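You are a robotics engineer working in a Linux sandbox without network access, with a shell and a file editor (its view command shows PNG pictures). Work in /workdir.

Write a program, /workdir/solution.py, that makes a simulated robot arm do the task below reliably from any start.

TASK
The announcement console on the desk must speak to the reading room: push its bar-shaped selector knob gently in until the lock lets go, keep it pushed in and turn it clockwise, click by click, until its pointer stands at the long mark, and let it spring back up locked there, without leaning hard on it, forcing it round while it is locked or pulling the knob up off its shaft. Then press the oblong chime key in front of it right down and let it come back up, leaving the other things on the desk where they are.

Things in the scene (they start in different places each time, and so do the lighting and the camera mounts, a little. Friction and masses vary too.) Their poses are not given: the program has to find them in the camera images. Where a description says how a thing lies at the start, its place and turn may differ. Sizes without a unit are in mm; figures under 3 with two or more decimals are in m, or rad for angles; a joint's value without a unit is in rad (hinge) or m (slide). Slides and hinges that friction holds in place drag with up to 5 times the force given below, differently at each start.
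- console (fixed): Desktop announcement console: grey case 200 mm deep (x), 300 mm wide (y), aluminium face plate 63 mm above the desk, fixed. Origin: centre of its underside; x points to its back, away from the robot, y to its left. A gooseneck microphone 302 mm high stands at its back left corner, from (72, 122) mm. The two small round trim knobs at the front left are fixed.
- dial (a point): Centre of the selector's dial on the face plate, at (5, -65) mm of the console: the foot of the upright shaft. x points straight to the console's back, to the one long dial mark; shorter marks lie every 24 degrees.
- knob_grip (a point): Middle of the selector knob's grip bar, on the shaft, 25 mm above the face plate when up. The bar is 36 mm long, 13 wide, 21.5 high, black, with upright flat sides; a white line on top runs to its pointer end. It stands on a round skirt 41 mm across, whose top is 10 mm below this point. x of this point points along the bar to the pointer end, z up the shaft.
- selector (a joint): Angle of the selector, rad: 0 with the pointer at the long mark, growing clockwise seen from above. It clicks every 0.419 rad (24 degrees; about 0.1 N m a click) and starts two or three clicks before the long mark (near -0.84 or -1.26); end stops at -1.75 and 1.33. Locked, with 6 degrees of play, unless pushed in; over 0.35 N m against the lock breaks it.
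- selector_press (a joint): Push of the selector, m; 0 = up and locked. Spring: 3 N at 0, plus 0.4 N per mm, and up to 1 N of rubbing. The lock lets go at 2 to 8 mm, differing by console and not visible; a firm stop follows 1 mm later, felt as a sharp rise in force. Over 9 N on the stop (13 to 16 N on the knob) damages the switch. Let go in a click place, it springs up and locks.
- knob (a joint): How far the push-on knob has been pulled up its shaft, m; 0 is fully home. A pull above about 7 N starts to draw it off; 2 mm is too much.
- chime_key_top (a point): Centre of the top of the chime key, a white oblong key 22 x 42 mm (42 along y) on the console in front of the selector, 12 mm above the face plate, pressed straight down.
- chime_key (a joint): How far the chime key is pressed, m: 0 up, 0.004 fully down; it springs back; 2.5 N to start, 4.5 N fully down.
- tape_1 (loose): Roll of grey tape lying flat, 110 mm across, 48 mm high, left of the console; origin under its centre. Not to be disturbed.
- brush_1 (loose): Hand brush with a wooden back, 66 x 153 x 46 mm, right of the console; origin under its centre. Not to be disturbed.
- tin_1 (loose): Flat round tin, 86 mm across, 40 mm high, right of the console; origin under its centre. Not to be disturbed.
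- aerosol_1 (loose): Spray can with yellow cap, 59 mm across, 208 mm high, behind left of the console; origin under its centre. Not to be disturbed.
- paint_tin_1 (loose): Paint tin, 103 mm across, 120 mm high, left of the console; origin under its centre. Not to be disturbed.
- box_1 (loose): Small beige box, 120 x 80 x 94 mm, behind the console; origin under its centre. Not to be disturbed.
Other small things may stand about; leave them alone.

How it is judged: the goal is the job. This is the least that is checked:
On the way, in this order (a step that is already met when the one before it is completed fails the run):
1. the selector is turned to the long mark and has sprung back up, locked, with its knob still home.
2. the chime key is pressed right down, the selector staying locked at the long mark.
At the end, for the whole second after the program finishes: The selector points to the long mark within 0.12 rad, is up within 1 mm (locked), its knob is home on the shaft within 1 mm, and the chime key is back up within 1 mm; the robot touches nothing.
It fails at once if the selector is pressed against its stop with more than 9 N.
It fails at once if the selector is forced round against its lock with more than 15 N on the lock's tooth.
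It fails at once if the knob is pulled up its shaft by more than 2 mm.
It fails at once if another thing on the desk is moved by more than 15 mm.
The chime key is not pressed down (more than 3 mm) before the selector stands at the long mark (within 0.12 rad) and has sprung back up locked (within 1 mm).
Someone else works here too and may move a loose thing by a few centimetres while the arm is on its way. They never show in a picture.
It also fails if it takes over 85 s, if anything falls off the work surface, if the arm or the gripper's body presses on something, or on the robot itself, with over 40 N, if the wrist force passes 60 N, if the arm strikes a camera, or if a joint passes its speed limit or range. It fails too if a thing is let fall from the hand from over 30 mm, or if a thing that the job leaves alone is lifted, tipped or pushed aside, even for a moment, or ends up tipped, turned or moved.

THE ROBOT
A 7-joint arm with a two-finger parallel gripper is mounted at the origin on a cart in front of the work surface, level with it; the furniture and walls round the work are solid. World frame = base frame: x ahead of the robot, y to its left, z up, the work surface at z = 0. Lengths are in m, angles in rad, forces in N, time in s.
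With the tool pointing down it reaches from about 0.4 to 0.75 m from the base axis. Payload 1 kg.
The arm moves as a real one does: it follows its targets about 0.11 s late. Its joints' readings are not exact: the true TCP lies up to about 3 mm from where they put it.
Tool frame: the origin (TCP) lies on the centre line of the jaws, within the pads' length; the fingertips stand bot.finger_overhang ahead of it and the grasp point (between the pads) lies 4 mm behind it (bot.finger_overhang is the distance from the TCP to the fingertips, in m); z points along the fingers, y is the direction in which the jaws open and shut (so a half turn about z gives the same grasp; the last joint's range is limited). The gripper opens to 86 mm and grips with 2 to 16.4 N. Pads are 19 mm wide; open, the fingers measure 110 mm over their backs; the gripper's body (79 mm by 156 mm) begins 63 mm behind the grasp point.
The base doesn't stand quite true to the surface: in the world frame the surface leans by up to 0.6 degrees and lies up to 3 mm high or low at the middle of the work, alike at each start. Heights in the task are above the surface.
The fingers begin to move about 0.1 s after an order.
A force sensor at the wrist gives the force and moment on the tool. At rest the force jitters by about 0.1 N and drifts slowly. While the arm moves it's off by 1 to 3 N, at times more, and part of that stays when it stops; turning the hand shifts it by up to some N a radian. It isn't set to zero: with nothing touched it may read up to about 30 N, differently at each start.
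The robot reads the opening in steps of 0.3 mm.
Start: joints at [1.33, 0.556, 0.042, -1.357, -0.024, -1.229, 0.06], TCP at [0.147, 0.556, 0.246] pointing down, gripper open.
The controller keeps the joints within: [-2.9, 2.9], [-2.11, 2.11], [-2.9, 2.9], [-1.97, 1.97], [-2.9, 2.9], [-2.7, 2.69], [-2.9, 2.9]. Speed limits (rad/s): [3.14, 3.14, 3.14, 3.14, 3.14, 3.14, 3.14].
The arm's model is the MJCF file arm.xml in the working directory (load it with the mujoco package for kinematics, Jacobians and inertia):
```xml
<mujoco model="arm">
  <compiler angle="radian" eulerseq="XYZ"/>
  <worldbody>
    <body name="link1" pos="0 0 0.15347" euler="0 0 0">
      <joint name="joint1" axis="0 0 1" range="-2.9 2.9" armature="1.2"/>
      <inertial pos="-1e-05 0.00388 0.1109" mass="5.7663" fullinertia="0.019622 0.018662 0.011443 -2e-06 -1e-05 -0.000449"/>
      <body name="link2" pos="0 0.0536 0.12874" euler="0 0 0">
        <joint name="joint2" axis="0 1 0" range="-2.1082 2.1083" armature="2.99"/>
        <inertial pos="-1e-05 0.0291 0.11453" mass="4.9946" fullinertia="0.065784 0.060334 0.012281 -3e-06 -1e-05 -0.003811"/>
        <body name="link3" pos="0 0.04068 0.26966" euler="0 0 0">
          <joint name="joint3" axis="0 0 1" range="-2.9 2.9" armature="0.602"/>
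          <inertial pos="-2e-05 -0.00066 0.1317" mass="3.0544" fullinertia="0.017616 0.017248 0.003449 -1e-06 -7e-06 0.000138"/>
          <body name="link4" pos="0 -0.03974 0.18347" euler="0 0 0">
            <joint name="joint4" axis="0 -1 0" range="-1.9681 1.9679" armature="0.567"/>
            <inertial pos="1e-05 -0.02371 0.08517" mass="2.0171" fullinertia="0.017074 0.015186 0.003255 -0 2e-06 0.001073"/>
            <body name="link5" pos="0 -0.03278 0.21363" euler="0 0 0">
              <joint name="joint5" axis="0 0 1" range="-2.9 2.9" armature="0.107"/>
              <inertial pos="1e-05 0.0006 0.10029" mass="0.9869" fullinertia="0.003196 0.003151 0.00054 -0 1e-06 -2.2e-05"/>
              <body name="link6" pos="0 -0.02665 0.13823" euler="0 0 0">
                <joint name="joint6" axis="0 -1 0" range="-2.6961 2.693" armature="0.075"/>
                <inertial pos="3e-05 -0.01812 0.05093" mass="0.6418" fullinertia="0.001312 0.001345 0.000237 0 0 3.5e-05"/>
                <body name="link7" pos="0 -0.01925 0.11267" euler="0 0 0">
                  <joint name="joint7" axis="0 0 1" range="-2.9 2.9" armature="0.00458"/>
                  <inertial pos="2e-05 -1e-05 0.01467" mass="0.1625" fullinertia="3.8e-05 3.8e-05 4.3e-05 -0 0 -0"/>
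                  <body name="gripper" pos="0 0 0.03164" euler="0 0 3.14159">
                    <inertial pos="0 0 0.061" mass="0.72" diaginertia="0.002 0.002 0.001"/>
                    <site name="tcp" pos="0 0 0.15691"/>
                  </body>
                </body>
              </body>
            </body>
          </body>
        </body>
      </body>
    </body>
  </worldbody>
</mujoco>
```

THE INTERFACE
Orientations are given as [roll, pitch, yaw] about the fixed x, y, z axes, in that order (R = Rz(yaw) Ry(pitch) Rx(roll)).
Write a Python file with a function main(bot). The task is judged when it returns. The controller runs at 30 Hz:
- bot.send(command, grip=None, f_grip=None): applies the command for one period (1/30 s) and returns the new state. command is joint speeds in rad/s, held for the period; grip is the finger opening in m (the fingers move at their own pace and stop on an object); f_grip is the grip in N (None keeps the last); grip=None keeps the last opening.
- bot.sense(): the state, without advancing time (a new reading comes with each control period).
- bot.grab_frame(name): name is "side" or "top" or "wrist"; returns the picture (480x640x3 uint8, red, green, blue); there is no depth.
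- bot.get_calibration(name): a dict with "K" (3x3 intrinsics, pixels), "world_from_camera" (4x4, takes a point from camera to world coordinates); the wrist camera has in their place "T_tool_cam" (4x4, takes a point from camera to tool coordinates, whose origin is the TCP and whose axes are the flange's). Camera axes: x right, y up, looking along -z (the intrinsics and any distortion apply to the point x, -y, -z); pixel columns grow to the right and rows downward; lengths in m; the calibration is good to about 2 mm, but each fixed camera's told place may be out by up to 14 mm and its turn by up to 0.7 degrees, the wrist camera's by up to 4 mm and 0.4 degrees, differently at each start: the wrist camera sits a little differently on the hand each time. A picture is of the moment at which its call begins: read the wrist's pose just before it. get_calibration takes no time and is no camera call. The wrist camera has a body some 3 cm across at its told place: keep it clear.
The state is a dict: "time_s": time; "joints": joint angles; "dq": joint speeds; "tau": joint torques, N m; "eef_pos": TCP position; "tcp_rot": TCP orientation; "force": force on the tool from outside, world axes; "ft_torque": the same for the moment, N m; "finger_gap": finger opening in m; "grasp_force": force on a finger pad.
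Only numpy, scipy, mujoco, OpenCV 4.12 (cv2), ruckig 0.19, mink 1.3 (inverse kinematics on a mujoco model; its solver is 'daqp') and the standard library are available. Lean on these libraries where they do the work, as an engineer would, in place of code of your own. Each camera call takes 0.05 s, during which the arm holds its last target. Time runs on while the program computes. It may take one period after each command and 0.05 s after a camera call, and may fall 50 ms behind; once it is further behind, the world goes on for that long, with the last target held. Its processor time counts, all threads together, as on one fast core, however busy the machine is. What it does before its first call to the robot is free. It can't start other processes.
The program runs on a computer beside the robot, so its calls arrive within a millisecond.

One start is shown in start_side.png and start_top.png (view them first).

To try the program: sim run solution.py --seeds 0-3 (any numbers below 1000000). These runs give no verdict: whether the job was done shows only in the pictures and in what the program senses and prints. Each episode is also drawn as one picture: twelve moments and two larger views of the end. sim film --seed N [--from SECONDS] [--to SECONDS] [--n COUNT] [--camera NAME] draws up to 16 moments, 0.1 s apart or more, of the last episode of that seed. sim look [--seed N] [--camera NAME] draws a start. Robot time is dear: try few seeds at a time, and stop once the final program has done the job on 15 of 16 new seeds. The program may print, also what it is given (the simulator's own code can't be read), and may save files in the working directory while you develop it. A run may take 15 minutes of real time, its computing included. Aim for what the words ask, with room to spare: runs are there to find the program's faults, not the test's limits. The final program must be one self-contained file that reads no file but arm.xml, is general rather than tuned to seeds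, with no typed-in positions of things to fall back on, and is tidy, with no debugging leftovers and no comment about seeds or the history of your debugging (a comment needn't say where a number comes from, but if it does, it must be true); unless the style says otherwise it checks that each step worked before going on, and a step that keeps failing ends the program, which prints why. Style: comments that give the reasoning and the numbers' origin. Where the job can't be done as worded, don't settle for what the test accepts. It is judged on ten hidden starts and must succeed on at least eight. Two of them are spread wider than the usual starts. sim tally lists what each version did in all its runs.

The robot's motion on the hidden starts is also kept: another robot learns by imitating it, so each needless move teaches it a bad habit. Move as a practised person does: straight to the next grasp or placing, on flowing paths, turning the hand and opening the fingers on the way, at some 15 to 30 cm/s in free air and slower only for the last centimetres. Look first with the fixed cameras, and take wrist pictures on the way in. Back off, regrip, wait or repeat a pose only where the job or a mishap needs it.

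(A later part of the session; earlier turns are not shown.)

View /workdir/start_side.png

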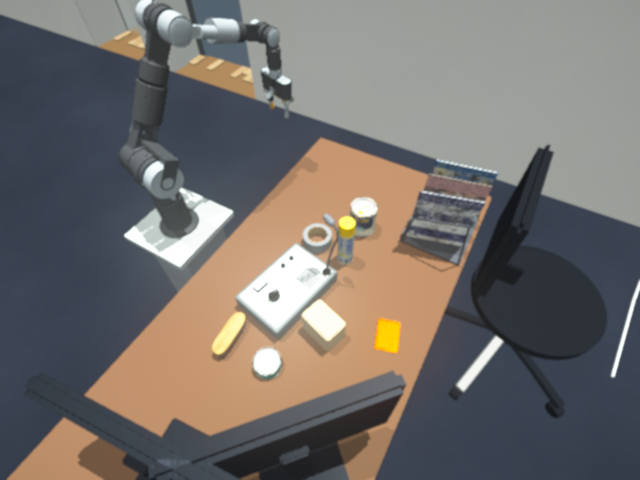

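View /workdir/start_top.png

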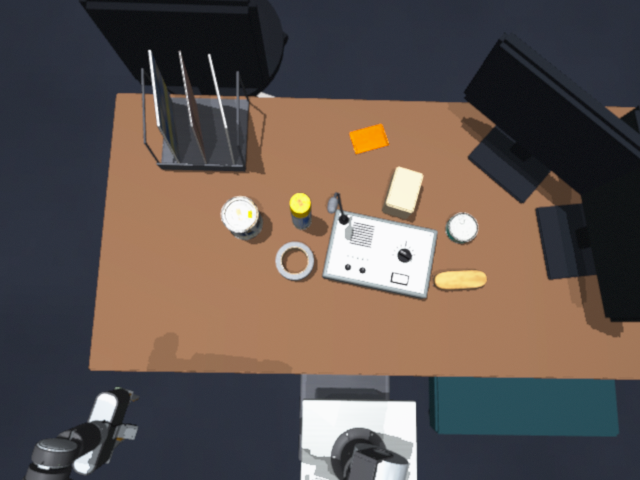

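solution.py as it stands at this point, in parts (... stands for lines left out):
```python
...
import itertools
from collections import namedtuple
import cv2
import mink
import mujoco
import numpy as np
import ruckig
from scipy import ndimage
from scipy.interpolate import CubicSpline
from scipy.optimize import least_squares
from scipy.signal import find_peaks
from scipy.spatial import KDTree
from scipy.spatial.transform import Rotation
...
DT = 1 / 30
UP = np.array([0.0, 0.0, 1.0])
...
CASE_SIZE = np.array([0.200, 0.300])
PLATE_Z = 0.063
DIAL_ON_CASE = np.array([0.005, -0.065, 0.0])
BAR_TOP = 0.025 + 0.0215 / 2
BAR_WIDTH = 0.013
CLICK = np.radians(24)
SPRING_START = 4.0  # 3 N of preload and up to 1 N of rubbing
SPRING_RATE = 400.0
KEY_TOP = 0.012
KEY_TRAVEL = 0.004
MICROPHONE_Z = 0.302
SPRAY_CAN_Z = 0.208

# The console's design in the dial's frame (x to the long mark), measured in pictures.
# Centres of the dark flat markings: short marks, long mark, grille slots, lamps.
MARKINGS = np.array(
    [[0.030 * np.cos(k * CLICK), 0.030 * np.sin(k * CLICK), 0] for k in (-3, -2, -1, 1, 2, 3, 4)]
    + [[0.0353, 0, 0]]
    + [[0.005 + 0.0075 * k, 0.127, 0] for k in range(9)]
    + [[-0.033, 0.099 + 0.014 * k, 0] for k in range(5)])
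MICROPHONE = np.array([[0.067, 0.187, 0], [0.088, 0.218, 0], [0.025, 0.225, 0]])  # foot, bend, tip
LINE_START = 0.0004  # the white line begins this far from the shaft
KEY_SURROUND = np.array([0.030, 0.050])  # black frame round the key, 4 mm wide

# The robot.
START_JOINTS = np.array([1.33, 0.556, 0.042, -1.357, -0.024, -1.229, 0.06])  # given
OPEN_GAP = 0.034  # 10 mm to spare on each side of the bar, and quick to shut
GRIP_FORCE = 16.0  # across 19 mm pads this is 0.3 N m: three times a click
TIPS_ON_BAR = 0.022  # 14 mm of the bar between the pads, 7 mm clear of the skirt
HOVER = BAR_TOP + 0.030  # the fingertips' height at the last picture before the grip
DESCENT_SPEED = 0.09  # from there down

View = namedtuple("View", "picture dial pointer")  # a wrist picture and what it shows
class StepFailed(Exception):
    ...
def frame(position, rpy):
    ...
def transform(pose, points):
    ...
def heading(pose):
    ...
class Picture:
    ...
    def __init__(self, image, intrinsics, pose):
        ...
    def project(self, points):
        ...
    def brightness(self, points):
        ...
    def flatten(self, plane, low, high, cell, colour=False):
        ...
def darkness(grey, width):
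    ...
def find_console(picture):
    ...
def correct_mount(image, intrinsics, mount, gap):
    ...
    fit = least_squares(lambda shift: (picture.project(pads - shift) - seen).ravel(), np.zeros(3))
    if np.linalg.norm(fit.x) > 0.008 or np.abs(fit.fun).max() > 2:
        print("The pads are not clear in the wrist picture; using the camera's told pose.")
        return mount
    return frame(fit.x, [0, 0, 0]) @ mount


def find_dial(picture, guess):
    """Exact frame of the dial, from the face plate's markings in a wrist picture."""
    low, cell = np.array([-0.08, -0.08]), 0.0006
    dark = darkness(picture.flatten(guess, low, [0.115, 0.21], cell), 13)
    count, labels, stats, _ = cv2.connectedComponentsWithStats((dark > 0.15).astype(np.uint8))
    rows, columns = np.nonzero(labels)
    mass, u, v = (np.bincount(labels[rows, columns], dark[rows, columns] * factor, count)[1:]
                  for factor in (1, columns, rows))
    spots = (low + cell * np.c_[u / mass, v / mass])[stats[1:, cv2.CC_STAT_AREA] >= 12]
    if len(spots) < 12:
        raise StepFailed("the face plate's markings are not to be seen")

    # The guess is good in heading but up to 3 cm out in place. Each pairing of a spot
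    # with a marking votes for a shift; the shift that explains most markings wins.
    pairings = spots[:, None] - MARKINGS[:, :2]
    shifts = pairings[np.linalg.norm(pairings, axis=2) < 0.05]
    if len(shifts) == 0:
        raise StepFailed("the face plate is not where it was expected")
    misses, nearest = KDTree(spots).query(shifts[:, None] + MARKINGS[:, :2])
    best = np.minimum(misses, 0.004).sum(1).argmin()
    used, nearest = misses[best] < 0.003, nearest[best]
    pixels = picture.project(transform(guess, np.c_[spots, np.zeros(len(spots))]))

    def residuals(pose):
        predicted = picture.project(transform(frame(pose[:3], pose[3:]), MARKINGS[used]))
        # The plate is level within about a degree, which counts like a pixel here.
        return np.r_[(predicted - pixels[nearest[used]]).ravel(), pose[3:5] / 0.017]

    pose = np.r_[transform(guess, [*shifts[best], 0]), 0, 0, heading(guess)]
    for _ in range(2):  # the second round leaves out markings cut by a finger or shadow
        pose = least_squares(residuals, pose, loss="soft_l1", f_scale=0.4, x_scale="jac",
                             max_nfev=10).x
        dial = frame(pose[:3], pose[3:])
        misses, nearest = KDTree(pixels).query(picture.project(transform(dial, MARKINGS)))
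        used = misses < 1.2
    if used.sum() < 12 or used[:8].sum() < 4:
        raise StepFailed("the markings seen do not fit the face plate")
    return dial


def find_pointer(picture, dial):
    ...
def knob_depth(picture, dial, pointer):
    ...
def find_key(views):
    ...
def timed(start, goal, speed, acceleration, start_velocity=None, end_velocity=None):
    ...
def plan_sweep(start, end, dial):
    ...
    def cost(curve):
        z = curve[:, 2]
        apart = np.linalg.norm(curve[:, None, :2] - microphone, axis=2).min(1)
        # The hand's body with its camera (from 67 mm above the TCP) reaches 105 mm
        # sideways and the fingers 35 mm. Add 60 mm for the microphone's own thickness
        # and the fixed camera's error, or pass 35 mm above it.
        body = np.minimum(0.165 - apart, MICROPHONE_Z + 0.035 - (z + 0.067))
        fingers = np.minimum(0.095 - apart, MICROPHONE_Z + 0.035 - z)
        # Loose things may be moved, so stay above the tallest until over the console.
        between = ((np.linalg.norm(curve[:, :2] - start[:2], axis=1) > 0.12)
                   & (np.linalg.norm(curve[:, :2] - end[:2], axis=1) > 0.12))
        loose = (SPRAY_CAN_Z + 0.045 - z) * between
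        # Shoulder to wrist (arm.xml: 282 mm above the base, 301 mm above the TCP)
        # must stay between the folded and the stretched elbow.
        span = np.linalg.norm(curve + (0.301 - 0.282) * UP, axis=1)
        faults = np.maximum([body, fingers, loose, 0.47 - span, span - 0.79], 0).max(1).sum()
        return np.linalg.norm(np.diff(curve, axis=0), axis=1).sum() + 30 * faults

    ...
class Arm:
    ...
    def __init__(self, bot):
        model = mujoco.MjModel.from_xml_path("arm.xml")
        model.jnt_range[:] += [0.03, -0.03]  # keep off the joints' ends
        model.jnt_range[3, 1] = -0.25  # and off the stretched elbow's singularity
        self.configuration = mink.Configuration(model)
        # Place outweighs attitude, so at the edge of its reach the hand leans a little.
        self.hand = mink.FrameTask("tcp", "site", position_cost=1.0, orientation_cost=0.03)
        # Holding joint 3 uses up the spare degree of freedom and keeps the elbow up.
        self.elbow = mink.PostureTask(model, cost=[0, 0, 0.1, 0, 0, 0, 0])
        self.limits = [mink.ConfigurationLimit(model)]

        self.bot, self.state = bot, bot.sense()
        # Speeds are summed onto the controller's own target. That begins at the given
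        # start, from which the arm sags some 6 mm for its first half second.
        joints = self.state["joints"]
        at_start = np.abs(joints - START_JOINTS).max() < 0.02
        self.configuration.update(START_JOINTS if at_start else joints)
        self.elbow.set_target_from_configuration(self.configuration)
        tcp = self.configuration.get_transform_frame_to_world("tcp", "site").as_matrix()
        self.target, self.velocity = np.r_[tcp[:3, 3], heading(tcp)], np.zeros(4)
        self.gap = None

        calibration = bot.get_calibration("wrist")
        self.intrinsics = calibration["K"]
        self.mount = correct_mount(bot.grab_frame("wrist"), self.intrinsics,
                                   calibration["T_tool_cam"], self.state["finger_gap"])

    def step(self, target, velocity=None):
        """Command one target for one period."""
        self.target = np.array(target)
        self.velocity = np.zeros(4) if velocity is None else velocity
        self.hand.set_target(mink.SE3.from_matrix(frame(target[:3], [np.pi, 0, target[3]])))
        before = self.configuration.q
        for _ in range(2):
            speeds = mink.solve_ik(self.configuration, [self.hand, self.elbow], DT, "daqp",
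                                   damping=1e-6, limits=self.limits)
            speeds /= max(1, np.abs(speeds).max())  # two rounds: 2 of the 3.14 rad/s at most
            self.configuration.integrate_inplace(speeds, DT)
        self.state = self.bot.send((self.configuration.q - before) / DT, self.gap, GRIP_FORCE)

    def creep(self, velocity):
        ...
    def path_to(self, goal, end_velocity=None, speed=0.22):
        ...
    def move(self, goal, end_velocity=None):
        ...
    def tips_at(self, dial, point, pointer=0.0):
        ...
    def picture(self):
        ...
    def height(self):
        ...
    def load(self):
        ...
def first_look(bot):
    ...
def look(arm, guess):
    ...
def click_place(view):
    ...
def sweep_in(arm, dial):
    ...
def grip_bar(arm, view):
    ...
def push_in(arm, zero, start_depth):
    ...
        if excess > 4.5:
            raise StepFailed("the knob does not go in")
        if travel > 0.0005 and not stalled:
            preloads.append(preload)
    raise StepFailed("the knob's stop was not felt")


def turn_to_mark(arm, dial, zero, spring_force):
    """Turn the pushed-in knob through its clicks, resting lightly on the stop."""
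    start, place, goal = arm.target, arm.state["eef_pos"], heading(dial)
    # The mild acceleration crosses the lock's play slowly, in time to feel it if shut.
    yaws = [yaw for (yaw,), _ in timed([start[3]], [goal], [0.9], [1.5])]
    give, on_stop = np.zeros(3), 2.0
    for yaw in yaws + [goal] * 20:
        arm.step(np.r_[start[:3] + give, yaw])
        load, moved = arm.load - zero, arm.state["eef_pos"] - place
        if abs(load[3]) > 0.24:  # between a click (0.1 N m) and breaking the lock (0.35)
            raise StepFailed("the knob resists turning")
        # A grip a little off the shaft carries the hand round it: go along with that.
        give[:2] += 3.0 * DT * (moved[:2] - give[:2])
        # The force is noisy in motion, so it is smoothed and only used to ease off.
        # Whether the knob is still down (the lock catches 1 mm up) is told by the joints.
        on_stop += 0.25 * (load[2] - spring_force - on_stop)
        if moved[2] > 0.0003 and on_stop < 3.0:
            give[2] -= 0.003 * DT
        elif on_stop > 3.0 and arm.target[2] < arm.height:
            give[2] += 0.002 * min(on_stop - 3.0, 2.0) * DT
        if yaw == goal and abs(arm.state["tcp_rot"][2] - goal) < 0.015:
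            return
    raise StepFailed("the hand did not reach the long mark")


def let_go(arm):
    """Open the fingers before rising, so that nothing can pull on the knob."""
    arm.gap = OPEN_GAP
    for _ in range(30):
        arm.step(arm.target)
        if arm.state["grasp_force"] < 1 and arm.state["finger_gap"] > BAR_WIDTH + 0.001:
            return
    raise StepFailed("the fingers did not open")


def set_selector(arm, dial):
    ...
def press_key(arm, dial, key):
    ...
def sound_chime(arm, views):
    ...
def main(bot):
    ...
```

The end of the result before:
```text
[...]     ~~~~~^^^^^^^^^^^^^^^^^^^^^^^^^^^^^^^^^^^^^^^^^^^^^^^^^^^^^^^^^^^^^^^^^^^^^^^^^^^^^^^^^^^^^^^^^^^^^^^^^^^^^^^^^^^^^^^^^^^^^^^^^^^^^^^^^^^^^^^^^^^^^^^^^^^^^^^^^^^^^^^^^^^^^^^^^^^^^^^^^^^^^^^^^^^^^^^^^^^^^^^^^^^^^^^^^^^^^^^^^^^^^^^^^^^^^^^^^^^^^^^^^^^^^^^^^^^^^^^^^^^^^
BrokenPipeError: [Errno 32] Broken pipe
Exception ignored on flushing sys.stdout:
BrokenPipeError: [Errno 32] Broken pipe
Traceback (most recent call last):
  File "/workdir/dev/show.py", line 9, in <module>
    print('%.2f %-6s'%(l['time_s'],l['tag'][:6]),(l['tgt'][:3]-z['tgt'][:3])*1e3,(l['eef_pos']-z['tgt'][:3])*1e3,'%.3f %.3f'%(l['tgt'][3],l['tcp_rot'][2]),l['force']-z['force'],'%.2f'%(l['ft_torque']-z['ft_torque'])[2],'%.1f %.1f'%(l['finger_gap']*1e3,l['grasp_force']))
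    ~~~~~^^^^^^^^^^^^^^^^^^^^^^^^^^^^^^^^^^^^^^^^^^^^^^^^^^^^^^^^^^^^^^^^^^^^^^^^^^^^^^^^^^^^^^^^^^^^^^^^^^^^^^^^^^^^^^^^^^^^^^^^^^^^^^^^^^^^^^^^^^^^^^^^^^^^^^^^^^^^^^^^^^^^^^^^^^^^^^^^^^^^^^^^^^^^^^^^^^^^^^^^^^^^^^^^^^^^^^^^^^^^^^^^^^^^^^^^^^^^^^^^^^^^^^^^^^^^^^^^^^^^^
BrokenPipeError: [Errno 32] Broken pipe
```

```bash
cd /workdir; cat > dev/id.py <<'E'
import sys,pickle,mujoco,numpy as np
np.set_printoptions(precision=2,suppress=True,linewidth=250,floatmode='fixed',sign=' ')
m=mujoco.MjModel.from_xml_path('arm.xml'); d=mujoco.MjData(m)
def go(log,z,sel):
    for l in sel:
        d.qpos[:]=l['joints']; mujoco.mj_forward(m,d); J=np.zeros((3,7)); Jr=J.copy(); mujoco.mj_jacSite(m,d,J,Jr,0); k=[1,3,5]
        if l is sel[0]: print('Jz',J[2,k],'Jx',J[0,k]); q0=l['joints']
        print('%.2f'%l['time_s'],l['tag'][:4],'q',(l['joints']-q0)[k]*1e3,'e',(l['qc']-l['joints'])[k]*1e3,'tau',(l['tau']-d.qfrc_bias)[k],'ext',(J.T@(l['force']-z['force']))[k],'Fz %.1f'%(l['force']-z['force'])[2],(l['ft_torque']-z['ft_torque'])[:2])
log,_=pickle.load(open('dev/log_4425.pkl','rb')); z=[l for l in log if l['tag']=='grip_bar' and l['finger_gap']>.019][-1]
go(log,z,[l for l in log if z['time_s']-.3<l['time_s']<9][::3])
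log=pickle.load(open('dev/p1_492.pkl','rb'))['log']; s=[l for l in log if 14.9<l['time_s']<19][::3]
for l in s: l['qc']=l['qc']+np.array([0,-10.8,0,1.4,0,0,0])/1e3
go(log,s[0],s)
E
python dev/id.py
```

```text
Jz [-0.58  0.28 -0.00] Jx [-0.18  0.52  0.30]
4.40 grip q [ 0.00  0.00  0.00] e [ 4.90 -2.64  8.92] tau [ 8.30 -2.57  0.70] ext [ 0.56 -0.38 -0.07] Fz -0.9 [ 0.00 -0.01]
4.50 grip q [ 4.94 -2.29  6.72] e [ 0.30 -0.28  2.47] tau [ 8.42 -2.62  0.70] ext [-0.11 -0.03 -0.05] Fz 0.2 [-0.01  0.01]
4.60 grip q [ 4.91 -1.95  8.60] e [ 0.34 -0.62  0.59] tau [ 9.65 -2.91  0.68] ext [-0.26  0.04 -0.06] Fz 0.5 [-0.02 -0.01]
4.70 grip q [ 5.16 -2.18  8.75] e [ 0.08 -0.39  0.44] tau [ 9.36 -3.03  0.69] ext [-0.02 -0.09 -0.07] Fz 0.1 [ 0.00 -0.01]
4.80 push q [ 5.11 -2.08  9.88] e [ 0.41 -0.63 -0.26] tau [ 9.35 -3.21  0.51] ext [ 0.27  0.08  0.14] Fz -0.6 [-0.04 -0.12]
4.90 push q [ 5.11 -2.02  9.83] e [ 1.24 -1.14  1.07] tau [11.24 -3.68  0.70] ext [ 0.36  0.13  0.21] Fz -0.8 [-0.03 -0.10]
5.00 push q [ 4.94 -2.47 10.53] e [ 2.25 -1.13  1.63] tau [11.84 -3.33  0.60] ext [-0.53  0.43  0.13] Fz 0.8 [ 0.05 -0.03]
5.10 push q [ 5.61 -2.44 10.97] e [ 2.41 -1.60  2.47] tau [12.62 -3.80  0.79] ext [-1.70  0.99  0.14] Fz 2.8 [ 0.11  0.07]
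5.20 push q [ 6.91 -3.02 12.72] e [ 1.52 -1.23  1.35] tau [12.04 -3.84  0.69] ext [-1.79  0.93  0.06] Fz 3.0 [ 0.05  0.04]
5.30 push q [ 7.64 -3.35 13.72] e [ 1.21 -1.13  0.98] tau [12.38 -3.96  0.69] ext [-1.71  0.93  0.09] Fz 2.9 [ 0.03  0.00]
5.40 push q [ 8.22 -3.63 14.57] e [ 1.05 -1.06  0.77] tau [12.54 -4.05  0.62] ext [-1.90  1.11  0.15] Fz 3.1 [ 0.07 -0.03]
5.50 push q [ 8.73 -3.91 15.34] e [ 0.96 -1.00  0.63] tau [12.68 -4.17  0.58] ext [-2.07  1.19  0.15] Fz 3.4 [ 0.05 -0.06]
5.60 push q [ 9.23 -4.18 16.03] e [ 0.88 -0.95  0.58] tau [12.74 -4.27  0.55] ext [-2.17  1.42  0.28] Fz 3.4 [ 0.08 -0.08]
5.70 push q [ 9.68 -4.43 16.73] e [ 0.84 -0.92  0.51] tau [12.86 -4.35  0.51] ext [-2.23  1.39  0.24] Fz 3.6 [ 0.10 -0.11]
5.80 push q [10.12 -4.66 17.40] e [ 0.83 -0.89  0.48] tau [12.99 -4.45  0.51] ext [-2.40  1.56  0.30] Fz 3.8 [ 0.08 -0.12]
5.90 push q [10.56 -4.90 18.05] e [ 0.81 -0.87  0.46] tau [13.08 -4.53  0.46] ext [-2.32  1.56  0.33] Fz 3.7 [ 0.08 -0.12]
6.00 push q [10.74 -4.93 18.25] e [ 1.05 -1.05  0.90] tau [13.65 -4.72  0.50] ext [-2.99  1.76  0.25] Fz 4.9 [ 0.07 -0.12]
6.10 turn q [10.78 -4.89 18.25] e [ 1.28 -1.24  1.32] tau [14.11 -4.84  0.58] ext [-3.65  2.05  0.24] Fz 6.1 [ 0.14 -0.05]
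6.20 turn q [10.79 -4.89 18.27] e [ 1.28 -1.23  1.30] tau [14.34 -4.89  0.62] ext [-3.90  2.12  0.21] Fz 6.5 [ 0.15 -0.03]
6.30 turn q [10.79 -4.91 18.27] e [ 1.29 -1.20  1.30] tau [14.31 -4.87  0.67] ext [-3.77  1.89  0.09] Fz 6.4 [ 0.13 -0.02]
6.40 turn q [10.78 -4.93 18.23] e [ 1.28 -1.20  1.34] tau [14.31 -4.84  0.65] ext [-3.88  2.02  0.14] Fz 6.6 [ 0.12 -0.01]
6.50 turn q [10.77 -4.96 18.16] e [ 1.28 -1.20  1.42] tau [14.29 -4.87  0.65] ext [-4.02  2.04  0.11] Fz 6.8 [ 0.11 -0.01]
6.60 turn q [10.75 -5.03 18.06] e [ 1.28 -1.20  1.56] tau [14.22 -4.84  0.66] ext [-4.11  1.90 -0.02] Fz 7.1 [ 0.13  0.01]
6.70 turn q [10.72 -5.10 17.95] e [ 1.25 -1.24  1.72] tau [14.12 -4.82  0.66] ext [-4.37  2.12  0.06] Fz 7.5 [ 0.12  0.01]
6.80 turn q [10.68 -5.20 17.82] e [ 1.19 -1.28  1.89] tau [13.89 -4.86  0.69] ext [-3.57  1.82  0.10] Fz 6.1 [ 0.12  0.02]
6.90 turn q [10.62 -5.34 17.67] e [ 1.15 -1.35  2.15] tau [13.68 -4.85  0.70] ext [-3.78  1.53 -0.16] Fz 6.7 [ 0.12  0.04]
7.00 turn q [10.56 -5.49 17.53] e [ 1.08 -1.45  2.43] tau [13.39 -4.90  0.75] ext [-4.37  1.48 -0.39] Fz 8.0 [ 0.15  0.07]
7.10 turn q [10.49 -5.66 17.41] e [ 0.93 -1.54  2.58] tau [12.93 -4.92  0.80] ext [-4.58  1.72 -0.29] Fz 8.3 [ 0.10  0.09]
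7.20 turn q [10.43 -5.82 17.29] e [ 0.63 -1.59  2.55] tau [12.21 -4.94  0.79] ext [-4.70  1.97 -0.16] Fz 8.3 [ 0.08  0.11]
7.30 turn q [10.36 -5.96 17.15] e [ 0.23 -1.64  2.41] tau [11.19 -4.98  0.73] ext [-5.26  1.79 -0.47] Fz 9.6 [ 0.13  0.11]
7.40 turn q [10.31 -6.09 17.00] e [-0.36 -1.61  2.02] tau [ 9.78 -5.01  0.60] ext [-5.47  2.33 -0.17] Fz 9.7 [ 0.16  0.12]
7.50 turn q [10.27 -6.19 16.82] e [-0.87 -1.69  1.83] tau [ 8.19 -5.03  0.35] ext [-5.77  2.00 -0.49] Fz 10.5 [ 0.16  0.16]
7.60 turn q [10.19 -6.33 16.72] e [-0.96 -1.89  2.12] tau [ 7.72 -5.05  0.32] ext [-5.15  1.57 -0.58] Fz 9.6 [ 0.18  0.16]
7.70 turn q [10.11 -6.51 16.67] e [-1.04 -2.07  2.35] tau [ 7.37 -5.12  0.38] ext [-5.68  2.30 -0.25] Fz 10.1 [ 0.17  0.18]
7.80 turn q [10.04 -6.68 16.68] e [-1.13 -2.24  2.52] tau [ 7.01 -5.19  0.44] ext [-5.86  1.88 -0.60] Fz 10.8 [ 0.20  0.19]
7.90 turn q [ 9.98 -6.82 16.69] e [-1.22 -2.41  2.68] tau [ 6.65 -5.27  0.52] ext [-6.27  2.16 -0.53] Fz 11.5 [ 0.22  0.19]
8.00 turn q [ 9.92 -6.94 16.73] e [-1.30 -2.57  2.79] tau [ 6.30 -5.37  0.57] ext [-6.44  2.56 -0.31] Fz 11.5 [ 0.23  0.17]
8.10 turn q [ 9.87 -7.04 16.79] e [-1.36 -2.71  2.85] tau [ 6.04 -5.45  0.67] ext [-6.38  2.48 -0.34] Fz 11.5 [ 0.22  0.17]
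8.20 turn q [ 9.84 -7.12 16.87] e [-1.42 -2.83  2.88] tau [ 5.78 -5.51  0.65] ext [-6.53  2.52 -0.36] Fz 11.7 [ 0.23  0.15]
8.30 let_ q [ 9.82 -7.19 16.93] e [-1.43 -2.82  2.85] tau [ 5.69 -5.55  0.73] ext [-6.61  2.54 -0.38] Fz 11.9 [ 0.24  0.16]
8.40 set_ q [ 13.11 -11.61  18.69] e [-4.80  1.55  1.06] tau [ 4.97 -2.88  0.51] ext [ 0.43 -0.52 -0.22] Fz -0.5 [-0.07  0.01]
8.50 set_ q [ 11.05 -12.55  18.79] e [-6.85  0.70 -1.34] tau [-4.90 -2.12  0.49] ext [-0.95  0.53  0.06] Fz 1.6 [-0.10 -0.02]
8.60 set_ q [ 11.75 -15.43  17.00] e [-15.90   2.77  -7.10] tau [-17.00  -1.54  -0.56] ext [ 1.10 -1.10 -0.40] Fz -1.5 [-0.08  0.05]
8.70 set_ q [  1.40 -13.77  12.12] e [-13.50  -4.12  -4.93] tau [-10.93  -3.28  -0.73] ext [-0.70  0.51  0.12] Fz 1.1 [-0.12 -0.03]
8.85 pres q [-12.85 -19.64   8.09] e [-6.97 -7.87  1.01] tau [-9.91 -3.48 -0.60] ext [-0.05 -0.07 -0.07] Fz 0.2 [-0.12 -0.02]
8.95 pres q [-19.23 -28.69   8.36] e [ -9.59 -18.16  11.07] tau [-12.27  -3.91   0.81] ext [-0.09 -0.03 -0.05] Fz 0.2 [-0.07 -0.03]
Jz [-0.49  0.26  0.00] Jx [-0.16  0.54  0.30]
14.93  q [ 0.00  0.00  0.00] e [-0.03  0.69 -0.03] tau [12.45 -3.00  0.51] ext [ 0.00  0.00  0.00] Fz 0.0 [ 0.00  0.00]
15.08  q [ 0.00 -0.00 -0.00] e [-0.30  0.84 -0.44] tau [12.33 -2.97  0.49] ext [-0.02  0.06  0.03] Fz 0.0 [ 0.01  0.02]
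15.18  q [-0.01  0.03  0.04] e [-1.07  1.25 -1.71] tau [10.45 -2.55  0.16] ext [ 0.10 -0.01  0.03] Fz -0.2 [ 0.02 -0.00]
15.28  q [-0.00 -0.02 -0.01] e [-1.86  1.75 -2.89] tau [ 7.90 -1.90 -0.46] ext [ 0.11 -0.05  0.00] Fz -0.2 [ 0.00  0.01]
15.38  q [-0.00  0.06 -1.00] e [-2.65  2.12 -3.14] tau [ 4.73 -1.11 -0.69] ext [-0.13  0.28  0.14] Fz 0.1 [ 0.01  0.01]
15.48  q [ 0.01  0.05 -2.89] e [-3.44  2.59 -2.48] tau [ 0.83 -0.13 -0.70] ext [-0.05  0.14  0.07] Fz 0.0 [ 0.01 -0.01]
15.58  q [-0.00 -0.02 -4.64] e [-4.21  3.11 -1.97] tau [-3.79  0.95 -0.69] ext [ 0.12 -0.07 -0.00] Fz -0.2 [ 0.00  0.01]
15.68  q [-0.03  0.03 -6.07] e [-4.96  3.51 -1.77] tau [-9.19  2.21 -0.70] ext [ 0.15 -0.04  0.02] Fz -0.3 [ 0.02  0.00]
15.78  q [-0.14 -0.06 -7.43] e [-5.63  4.06 -1.65] tau [-11.76   3.58  -0.70] ext [ 0.25 -0.06  0.05] Fz -0.6 [ 0.00 -0.01]
15.88  q [-2.59  1.23 -8.90] e [-3.96  3.23 -1.41] tau [-10.50   3.22  -0.70] ext [ 0.07 -0.08 -0.03] Fz -0.1 [ 0.02  0.01]
15.98  q [ -4.91   3.21 -10.14] e [-2.42  1.71 -1.41] tau [-10.20   3.02  -0.71] ext [-0.00  0.03  0.02] Fz -0.0 [-0.00  0.02]
16.08  q [ -6.48   4.06 -11.47] e [-1.62  1.32 -1.32] tau [-10.44   3.11  -0.70] ext [ 0.19 -0.15 -0.03] Fz -0.4 [-0.00  0.00]
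16.18  q [ -7.69   4.85 -12.72] e [-1.19  0.99 -1.30] tau [-10.45   3.09  -0.69] ext [ 0.06 -0.12 -0.06] Fz -0.1 [-0.01  0.01]
16.28  q [ -8.67   5.50 -13.99] e [-0.98  0.80 -1.27] tau [-10.51   3.12  -0.68] ext [ 0.13 -0.05  0.01] Fz -0.3 [-0.00  0.02]
16.38  q [ -9.55   6.08 -15.23] e [-0.88  0.70 -1.27] tau [-10.54   3.11  -0.70] ext [ 0.02  0.06  0.04] Fz -0.1 [ 0.02  0.01]
16.48  q [-10.36   6.61 -16.48] e [-0.83  0.63 -1.26] tau [-10.53   3.13  -0.70] ext [ 0.08 -0.10 -0.04] Fz -0.1 [ 0.02  0.01]
16.58  q [-11.15   7.12 -17.72] e [-0.82  0.59 -1.26] tau [-10.52   3.12  -0.70] ext [ 0.13 -0.09 -0.01] Fz -0.3 [ 0.01  0.01]
16.68  q [-11.94   7.63 -18.97] e [-0.80  0.56 -1.26] tau [-10.53   3.12  -0.69] ext [-0.04  0.05  0.02] Fz 0.1 [ 0.01 -0.00]
16.78  q [-12.71   8.10 -20.21] e [-0.80  0.55 -1.25] tau [-10.52   3.12  -0.70] ext [ 0.10 -0.09 -0.02] Fz -0.2 [-0.00 -0.00]
16.88  q [-13.47   8.59 -21.45] e [-0.80  0.54 -1.25] tau [-10.53   3.13  -0.68] ext [ 0.04  0.02  0.03] Fz -0.1 [ 0.01 -0.00]
16.98  q [-14.24   9.07 -22.68] e [-0.80  0.54 -1.26] tau [-10.53   3.12  -0.70] ext [-0.04 -0.02 -0.02] Fz 0.1 [-0.00 -0.01]
17.08  q [-15.01   9.55 -23.93] e [-0.54  0.37 -0.85] tau [-10.43   3.11  -0.65] ext [ 0.11 -0.07 -0.01] Fz -0.2 [ 0.01  0.01]
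17.18  q [-15.54   9.88 -24.55] e [-0.01  0.04 -0.22] tau [-10.23   3.05  -0.71] ext [ 0.06 -0.03  0.00] Fz -0.1 [ 0.03  0.01]
17.28  q [-15.52   9.87 -24.75] e [-0.03  0.05 -0.02] tau [-10.34   3.10  -0.69] ext [ 0.03  0.06  0.05] Fz -0.1 [ 0.01 -0.01]
17.38  q [-15.55   9.90 -24.74] e [-0.00  0.02 -0.03] tau [-10.28   3.09  -0.69] ext [ 0.10 -0.04  0.01] Fz -0.2 [ 0.01  0.01]
17.48  q [-15.53   9.87 -24.76] e [-0.02  0.05 -0.01] tau [-10.27   3.07  -0.71] ext [ 0.07 -0.01  0.02] Fz -0.2 [ 0.01  0.02]
17.58  q [-15.54   9.88 -24.75] e [ 0.24 -0.12  0.39] tau [-10.07   3.07  -0.68] ext [ 0.05  0.04  0.04] Fz -0.1 [ 0.02  0.01]
17.68  q [-15.54   9.89 -24.75] e [ 1.01 -0.60  1.64] tau [-8.23  2.76 -0.36] ext [ 0.08 -0.08 -0.03] Fz -0.1 [ 0.02  0.01]
17.78  q [-15.53   9.89 -24.76] e [ 1.77 -1.07  2.88] tau [-5.69  2.26  0.23] ext [ 0.05  0.03  0.03] Fz -0.1 [ 0.01  0.00]
17.88  q [-15.54   9.82 -24.28] e [ 2.55 -1.48  3.64] tau [-2.57  1.63  0.72] ext [-0.09  0.16  0.07] Fz 0.1 [ 0.02  0.02]
17.98  q [-15.54   9.92 -22.02] e [ 3.32 -2.05  2.62] tau [ 1.31  0.85  0.65] ext [ 0.08 -0.03  0.01] Fz -0.2 [ 0.02  0.01]
18.08  q [-15.51   9.88 -20.32] e [ 4.05 -2.49  2.17] tau [ 5.88 -0.11  0.71] ext [ 0.03  0.09  0.07] Fz -0.1 [ 0.01  0.01]
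18.18  q [-15.53   9.87 -18.78] e [ 4.85 -2.94  1.87] tau [11.19 -1.17  0.69] ext [-0.06  0.05  0.01] Fz 0.1 [ 0.02 -0.01]
18.28  q [-14.76  10.02 -17.26] e [ 4.85 -3.55  1.58] tau [11.56 -2.40  0.68] ext [-0.18  0.16  0.04] Fz 0.3 [-0.00  0.01]
18.38  q [-12.20   9.72 -16.04] e [ 3.06 -3.72  1.60] tau [10.28 -3.15  0.75] ext [-0.07  0.06  0.02] Fz 0.1 [ 0.01  0.02]
18.48  q [-10.36   8.16 -14.68] e [ 2.00 -2.63  1.48] tau [10.51 -3.01  0.69] ext [-0.07 -0.08 -0.08] Fz 0.2 [ 0.00  0.01]
18.58  q [ -8.87   6.72 -13.31] e [ 1.29 -1.65  1.34] tau [10.37 -2.99  0.69] ext [ 0.02 -0.03 -0.01] Fz -0.0 [ 0.03 -0.01]
18.68  q [ -7.80   5.82 -12.00] e [ 0.99 -1.20  1.27] tau [10.51 -3.02  0.67] ext [-0.12  0.19  0.08] Fz 0.2 [ 0.01 -0.00]
18.78  q [ -6.87   5.04 -10.75] e [ 0.84 -0.89  1.26] tau [10.53 -3.03  0.71] ext [-0.07 -0.02 -0.04] Fz 0.2 [ 0.02  0.02]
18.88  q [-6.03  4.41 -9.49] e [ 0.78 -0.71  1.24] tau [10.54 -3.04  0.69] ext [-0.14  0.16  0.06] Fz 0.2 [ 0.03  0.01]
18.98  q [-5.23  3.84 -8.25] e [ 0.76 -0.60  1.23] tau [10.58 -3.05  0.69] ext [-0.01  0.00 -0.00] Fz 0.0 [ 0.02 -0.01]
```

```bash
cd /workdir; cat > dev/ed.py <<'EOF'
s=open('solution.py').read()
def rep(a,b):
    global s
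    assert s.count(a)==1,a; s=s.replace(a,b)
def between(a,b,new):
    global s
    i=s.index(a); s=s[:i]+new+s[s.index(b,i):]
between('def turn_to_mark','def let_go','''def turn_to_mark(arm, dial, zero, spring_force):
    """Turn the pushed-in knob through its clicks, resting lightly on the stop."""
    bottom, start, goal = arm.height, arm.yaw, heading(dial)
    # The mild acceleration crosses the lock's play slowly, in time to feel it if shut.
    yaws = [yaw for (yaw,), _ in timed([arm.target[3]], [goal], [0.8], [1.5])]
    on_stop = arm.load[2] - zero[2] - spring_force
    for yaw in yaws + [goal] * 20:
        load, risen = arm.load - zero, arm.height - bottom
        on_stop += 0.3 * (load[2] - spring_force - on_stop)  # smoothed: noisy in motion
        # A shut lock shows within its 6 degrees of play, as a moment between a click's
        # (0.1 N m) and the breaking one (0.35). Further round the moment's reading
        # drifts by as much, so the height takes over: the lock catches 1 mm up.
        if start - arm.yaw < 0.13 and load[3] > 0.22:
            raise StepFailed("the knob resists turning")
        if risen > 0.0008:
            raise StepFailed("the knob is coming up")
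        if on_stop > 7.0:  # 9 N damages the switch
            raise StepFailed("the hand is leaning on the stop")
        # A grip slightly off the shaft drags the hand sideways, and each mm towards the
        # base was measured to add 3 to 4 N on the stop. The shoulder has too much friction
        # to take that back by rising, but the wrist does so by leaning the same way.
        if on_stop > 3.0 and risen < 0.0002:
            arm.lean = min(arm.lean + 0.002 * (on_stop - 3.0) * DT, 0.004)
        sink = 0.003 * DT if risen > 0.0002 and on_stop < 3.0 else 0.0
        arm.step([*arm.target[:2], arm.target[2] - sink, yaw])
        if yaw == goal and abs(arm.yaw - goal) < 0.015:
            return
    raise StepFailed("the hand did not reach the long mark")


''')
rep('''BAR_WIDTH + 0.001:
''','''BAR_WIDTH + 0.001:
            arm.lean = 0.0
''')
rep("        self.gap = None\n","        self.gap = None\n        self.lean = 0.0  # how far the TCP is swung towards the base, about the wrist\n")
rep('''        self.hand.set_target(mink.SE3.from_matrix(frame(target[:3], [np.pi, 0, target[3]])))
''','''        outward = np.r_[self.target[:2], 0] / np.linalg.norm(self.target[:2])
        pose = frame(self.target[:3] - self.lean * outward, [np.pi, 0, target[3]])
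        swing = Rotation.from_rotvec(self.lean / WRIST_TO_TCP * np.cross(UP, outward))
        pose[:3, :3] = swing.as_matrix() @ pose[:3, :3]
        self.hand.set_target(mink.SE3.from_matrix(pose))
''')
rep('''        # Shoulder to wrist (arm.xml: 282 mm above the base, 301 mm above the TCP)
        # must stay between the folded and the stretched elbow.
        span = np.linalg.norm(curve + (0.301 - 0.282) * UP, axis=1)''','''        # Shoulder to wrist must stay between the folded and the stretched elbow's span.
        span = np.linalg.norm(curve + (WRIST_TO_TCP - SHOULDER_Z) * UP, axis=1)''')
rep("OPEN_GAP = 0.034","SHOULDER_Z, WRIST_TO_TCP = 0.282, 0.301  # joints 2 and 6 in arm.xml\nOPEN_GAP = 0.034")
rep('''    @property
    def load''','''    @property
    def yaw(self):
        return self.state["tcp_rot"][2]

    @property
    def load''')
rep("# Centres of the dark flat markings: short marks, long mark, grille slots, lamps.","# The dark flat markings: short marks, long mark, near ends of the grille's slots, lamps.")
rep("0.127, 0]","0.096, 0]")
between('def find_dial','    if len(spots) < 12','''def find_spots(picture, plane):
    """Places (x, y) of the small dark things on a frame's xy plane."""
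    low, cell = np.array([-0.08, -0.08]), 0.0006
    dark = darkness(picture.flatten(plane, low, [0.115, 0.21], cell), 13)
    _, labels, stats, _ = cv2.connectedComponentsWithStats((dark > 0.15).astype(np.uint8))
    spots = []
    for label, (u, v, width, length, area) in enumerate(stats[1:], 1):
        if area < 12:  # half the area of a short mark
            continue
        # A slot's far end may be out of the picture, so only its first 10 mm are used.
        is_slot = length * cell > 0.015
        box = np.s_[v:v + (16 if is_slot else length), u:u + width]
        weights = dark[box] * (labels[box] == label)
        row, column = ndimage.center_of_mass(weights)
        if is_slot:
            profile = weights.sum(1)
            row = np.sum(1 - profile[:6] / profile[6:].mean()) - 0.5  # middle of the blurred edge
        spots.append(low + cell * np.array([u + column, v + row]))
    return np.array(spots)


def find_dial(picture, guess):
    """Exact frame of the dial, from the face plate's markings in a wrist picture."""
    spots = find_spots(picture, guess)
''')
open('solution.py','w').write(s)
EOF
python dev/ed.py; python dev/sum.py 4
cat > dev/res.py <<'E'
import sys,pickle,glob,os,time; sys.path.insert(0,'.')
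from solution import *
np.set_printoptions(precision=2,suppress=True,linewidth=250)
R=[]
for f in sorted(glob.glob('dev/log_*'),key=os.path.getmtime):
    log,pics=pickle.load(open(f,'rb')); c=pics[0][3]; m=correct_mount(pics[0][2],c['K'],c['T_tool_cam'],.085544)
    D=find_console(Picture(pics[1][2],pics[1][3]['K'],pics[1][3]['world_from_camera']));o=[]
    for n,s,im,_ in pics[2:]:
        t=time.time();p=Picture(im,c['K'],frame(s['eef_pos'],s['tcp_rot'])@m); D=find_dial(p,D);t=time.time()-t; S=find_spots(p,D); d,i=KDTree(S).query(MARKINGS[:,:2])
        r=(S[i]-MARKINGS[:,:2])*1e3; r[d>.001]=np.nan; R.append(r); o.append('%d+%d+%d %s %dms'%((d[:8]<.0006).sum(),(d[8:17]<.0006).sum(),(d[17:]<.0006).sum(),(D[:2,2]*1e3).round(),t*1e3))
    print(f,*o,sep=' | ')
print(np.nanmedian(R,0).T); print(np.nanstd(R,0).T)
E
python dev/res.py
```

```text
628551 r 0.54 yaw 0.21 depth 5.6 spring 4.6 stop0 1.9 min 1.7 max 3.1 lat 3.4 Mz 0.31/0.36 dz -0.29 0.00 ecc [-0.7  0.2] visbias [-1.3 -0.2] gripoff [ 0.1  0.0]
      top err [ 13.7  10.7] -0.7 v1 [ 1.3  0.1  0.2] ptr [48.2 47.6 23.8 23.9 -0.1] kd [-0.4 -0.2  0.0 -0.2] key [-67.5  -0.5] gaps [ 83.3  83.4  83.3  83.3  83.3]
4425 r 0.58 yaw 0.62 depth 4.0 spring 3.8 stop0 2.6 min 2.4 max 7.8 lat 3.2 Mz 0.05/0.21 dz -0.08 0.00 ecc [-1.2 -0.0] visbias [-0.8  0.4] gripoff [-0.1 -0.5]
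      top err [  2.1  17.2] 0.1 v1 [-0.3 -0.2 -0.3] ptr [69.9 69.5 -0.3] kd [-0.4  0.2] key [-68.5  -0.5] gaps [ 83.3  83.3  83.4]
737425 r 0.71 yaw 0.30 depth 3.1 spring 3.3 stop0 1.9 min 1.6 max 4.5 lat 2.9 Mz 0.32/0.38 dz -0.05 0.16 ecc [-1.0  0.3] visbias [-0.9  0.3] gripoff [-0.1 -0.2]
      top err [-15.2  -3.6] -0.1 v1 [ 0.5  0.2  0.3] ptr [ 70.1  70.7  23.9  24.3   0.0] kd [-0.9 -0.4 -0.7 -0.8] key [-68.5  -0.5] gaps [ 83.4  83.3  83.3  83.4  83.3]
305582 r 0.51 yaw -0.01 depth 6.1 spring 4.4 stop0 2.7 min 2.5 max 9.4 lat 4.4 Mz 0.05/0.06 dz -0.15 0.00 ecc [-2.2 -0.0] visbias [-1.5  0.2] gripoff [-0.8 -1.3]
      top err [-16.7 -10.1] -0.8 v1 [ 0.2 -0.7 -0.4] ptr [ 69.9  70.0  70.5   0.0] kd [-0.5 -0.3 -0.5] key [-68.5  -0.5] gaps [ 83.4  83.3  83.4  83.3]
dev/log_628551.pkl | 8+7+5 [-3.  5.] 10ms | 7+9+5 [-3.  6.] 8ms | 8+9+5 [-3.  7.] 8ms | 8+9+5 [-4.  6.] 10ms | 8+9+5 [-1.  9.] 10ms
dev/log_4425.pkl | 8+9+5 [-4.  3.] 9ms | 8+8+5 [-3.  0.] 9ms | 8+9+5 [4. 3.] 8ms
dev/log_737425.pkl | 7+9+5 [-3.  7.] 9ms | 7+9+5 [1. 3.] 8ms | 8+9+5 [ 1. -1.] 8ms | 8+9+4 [-1. -2.] 8ms | 8+9+5 [-1.  2.] 9ms
dev/log_305582.pkl | 8+9+5 [-2. 12.] 8ms | 5+9+5 [-2.  7.] 9ms | 8+9+5 [-1.  4.] 8ms | 8+9+5 [7. 2.] 8ms
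[[-0.03 -0.05 -0.04 -0.02 -0.05 -0.04 -0.03  0.08  0.08  0.01  0.07  0.01  0.05 -0.01  0.02 -0.01 -0.05 -0.    0.07 -0.02  0.05 -0.05]
 [-0.01 -0.01 -0.01 -0.01 -0.05 -0.   -0.02 -0.01  0.03  0.03  0.03  0.    0.01 -0.01 -0.   -0.03 -0.03 -0.05 -0.03 -0.05 -0.05 -0.03]]
[[0.11 0.21 0.11 0.11 0.08 0.07 0.11 0.11 0.06 0.05 0.05 0.06 0.06 0.05 0.05 0.04 0.09 0.13 0.09 0.08 0.12 0.17]
 [0.23 0.13 0.05 0.09 0.1  0.13 0.15 0.04 0.13 0.19 0.14 0.25 0.17 0.09 0.11 0.11 0.15 0.17 0.11 0.09 0.14 0.15]]
```

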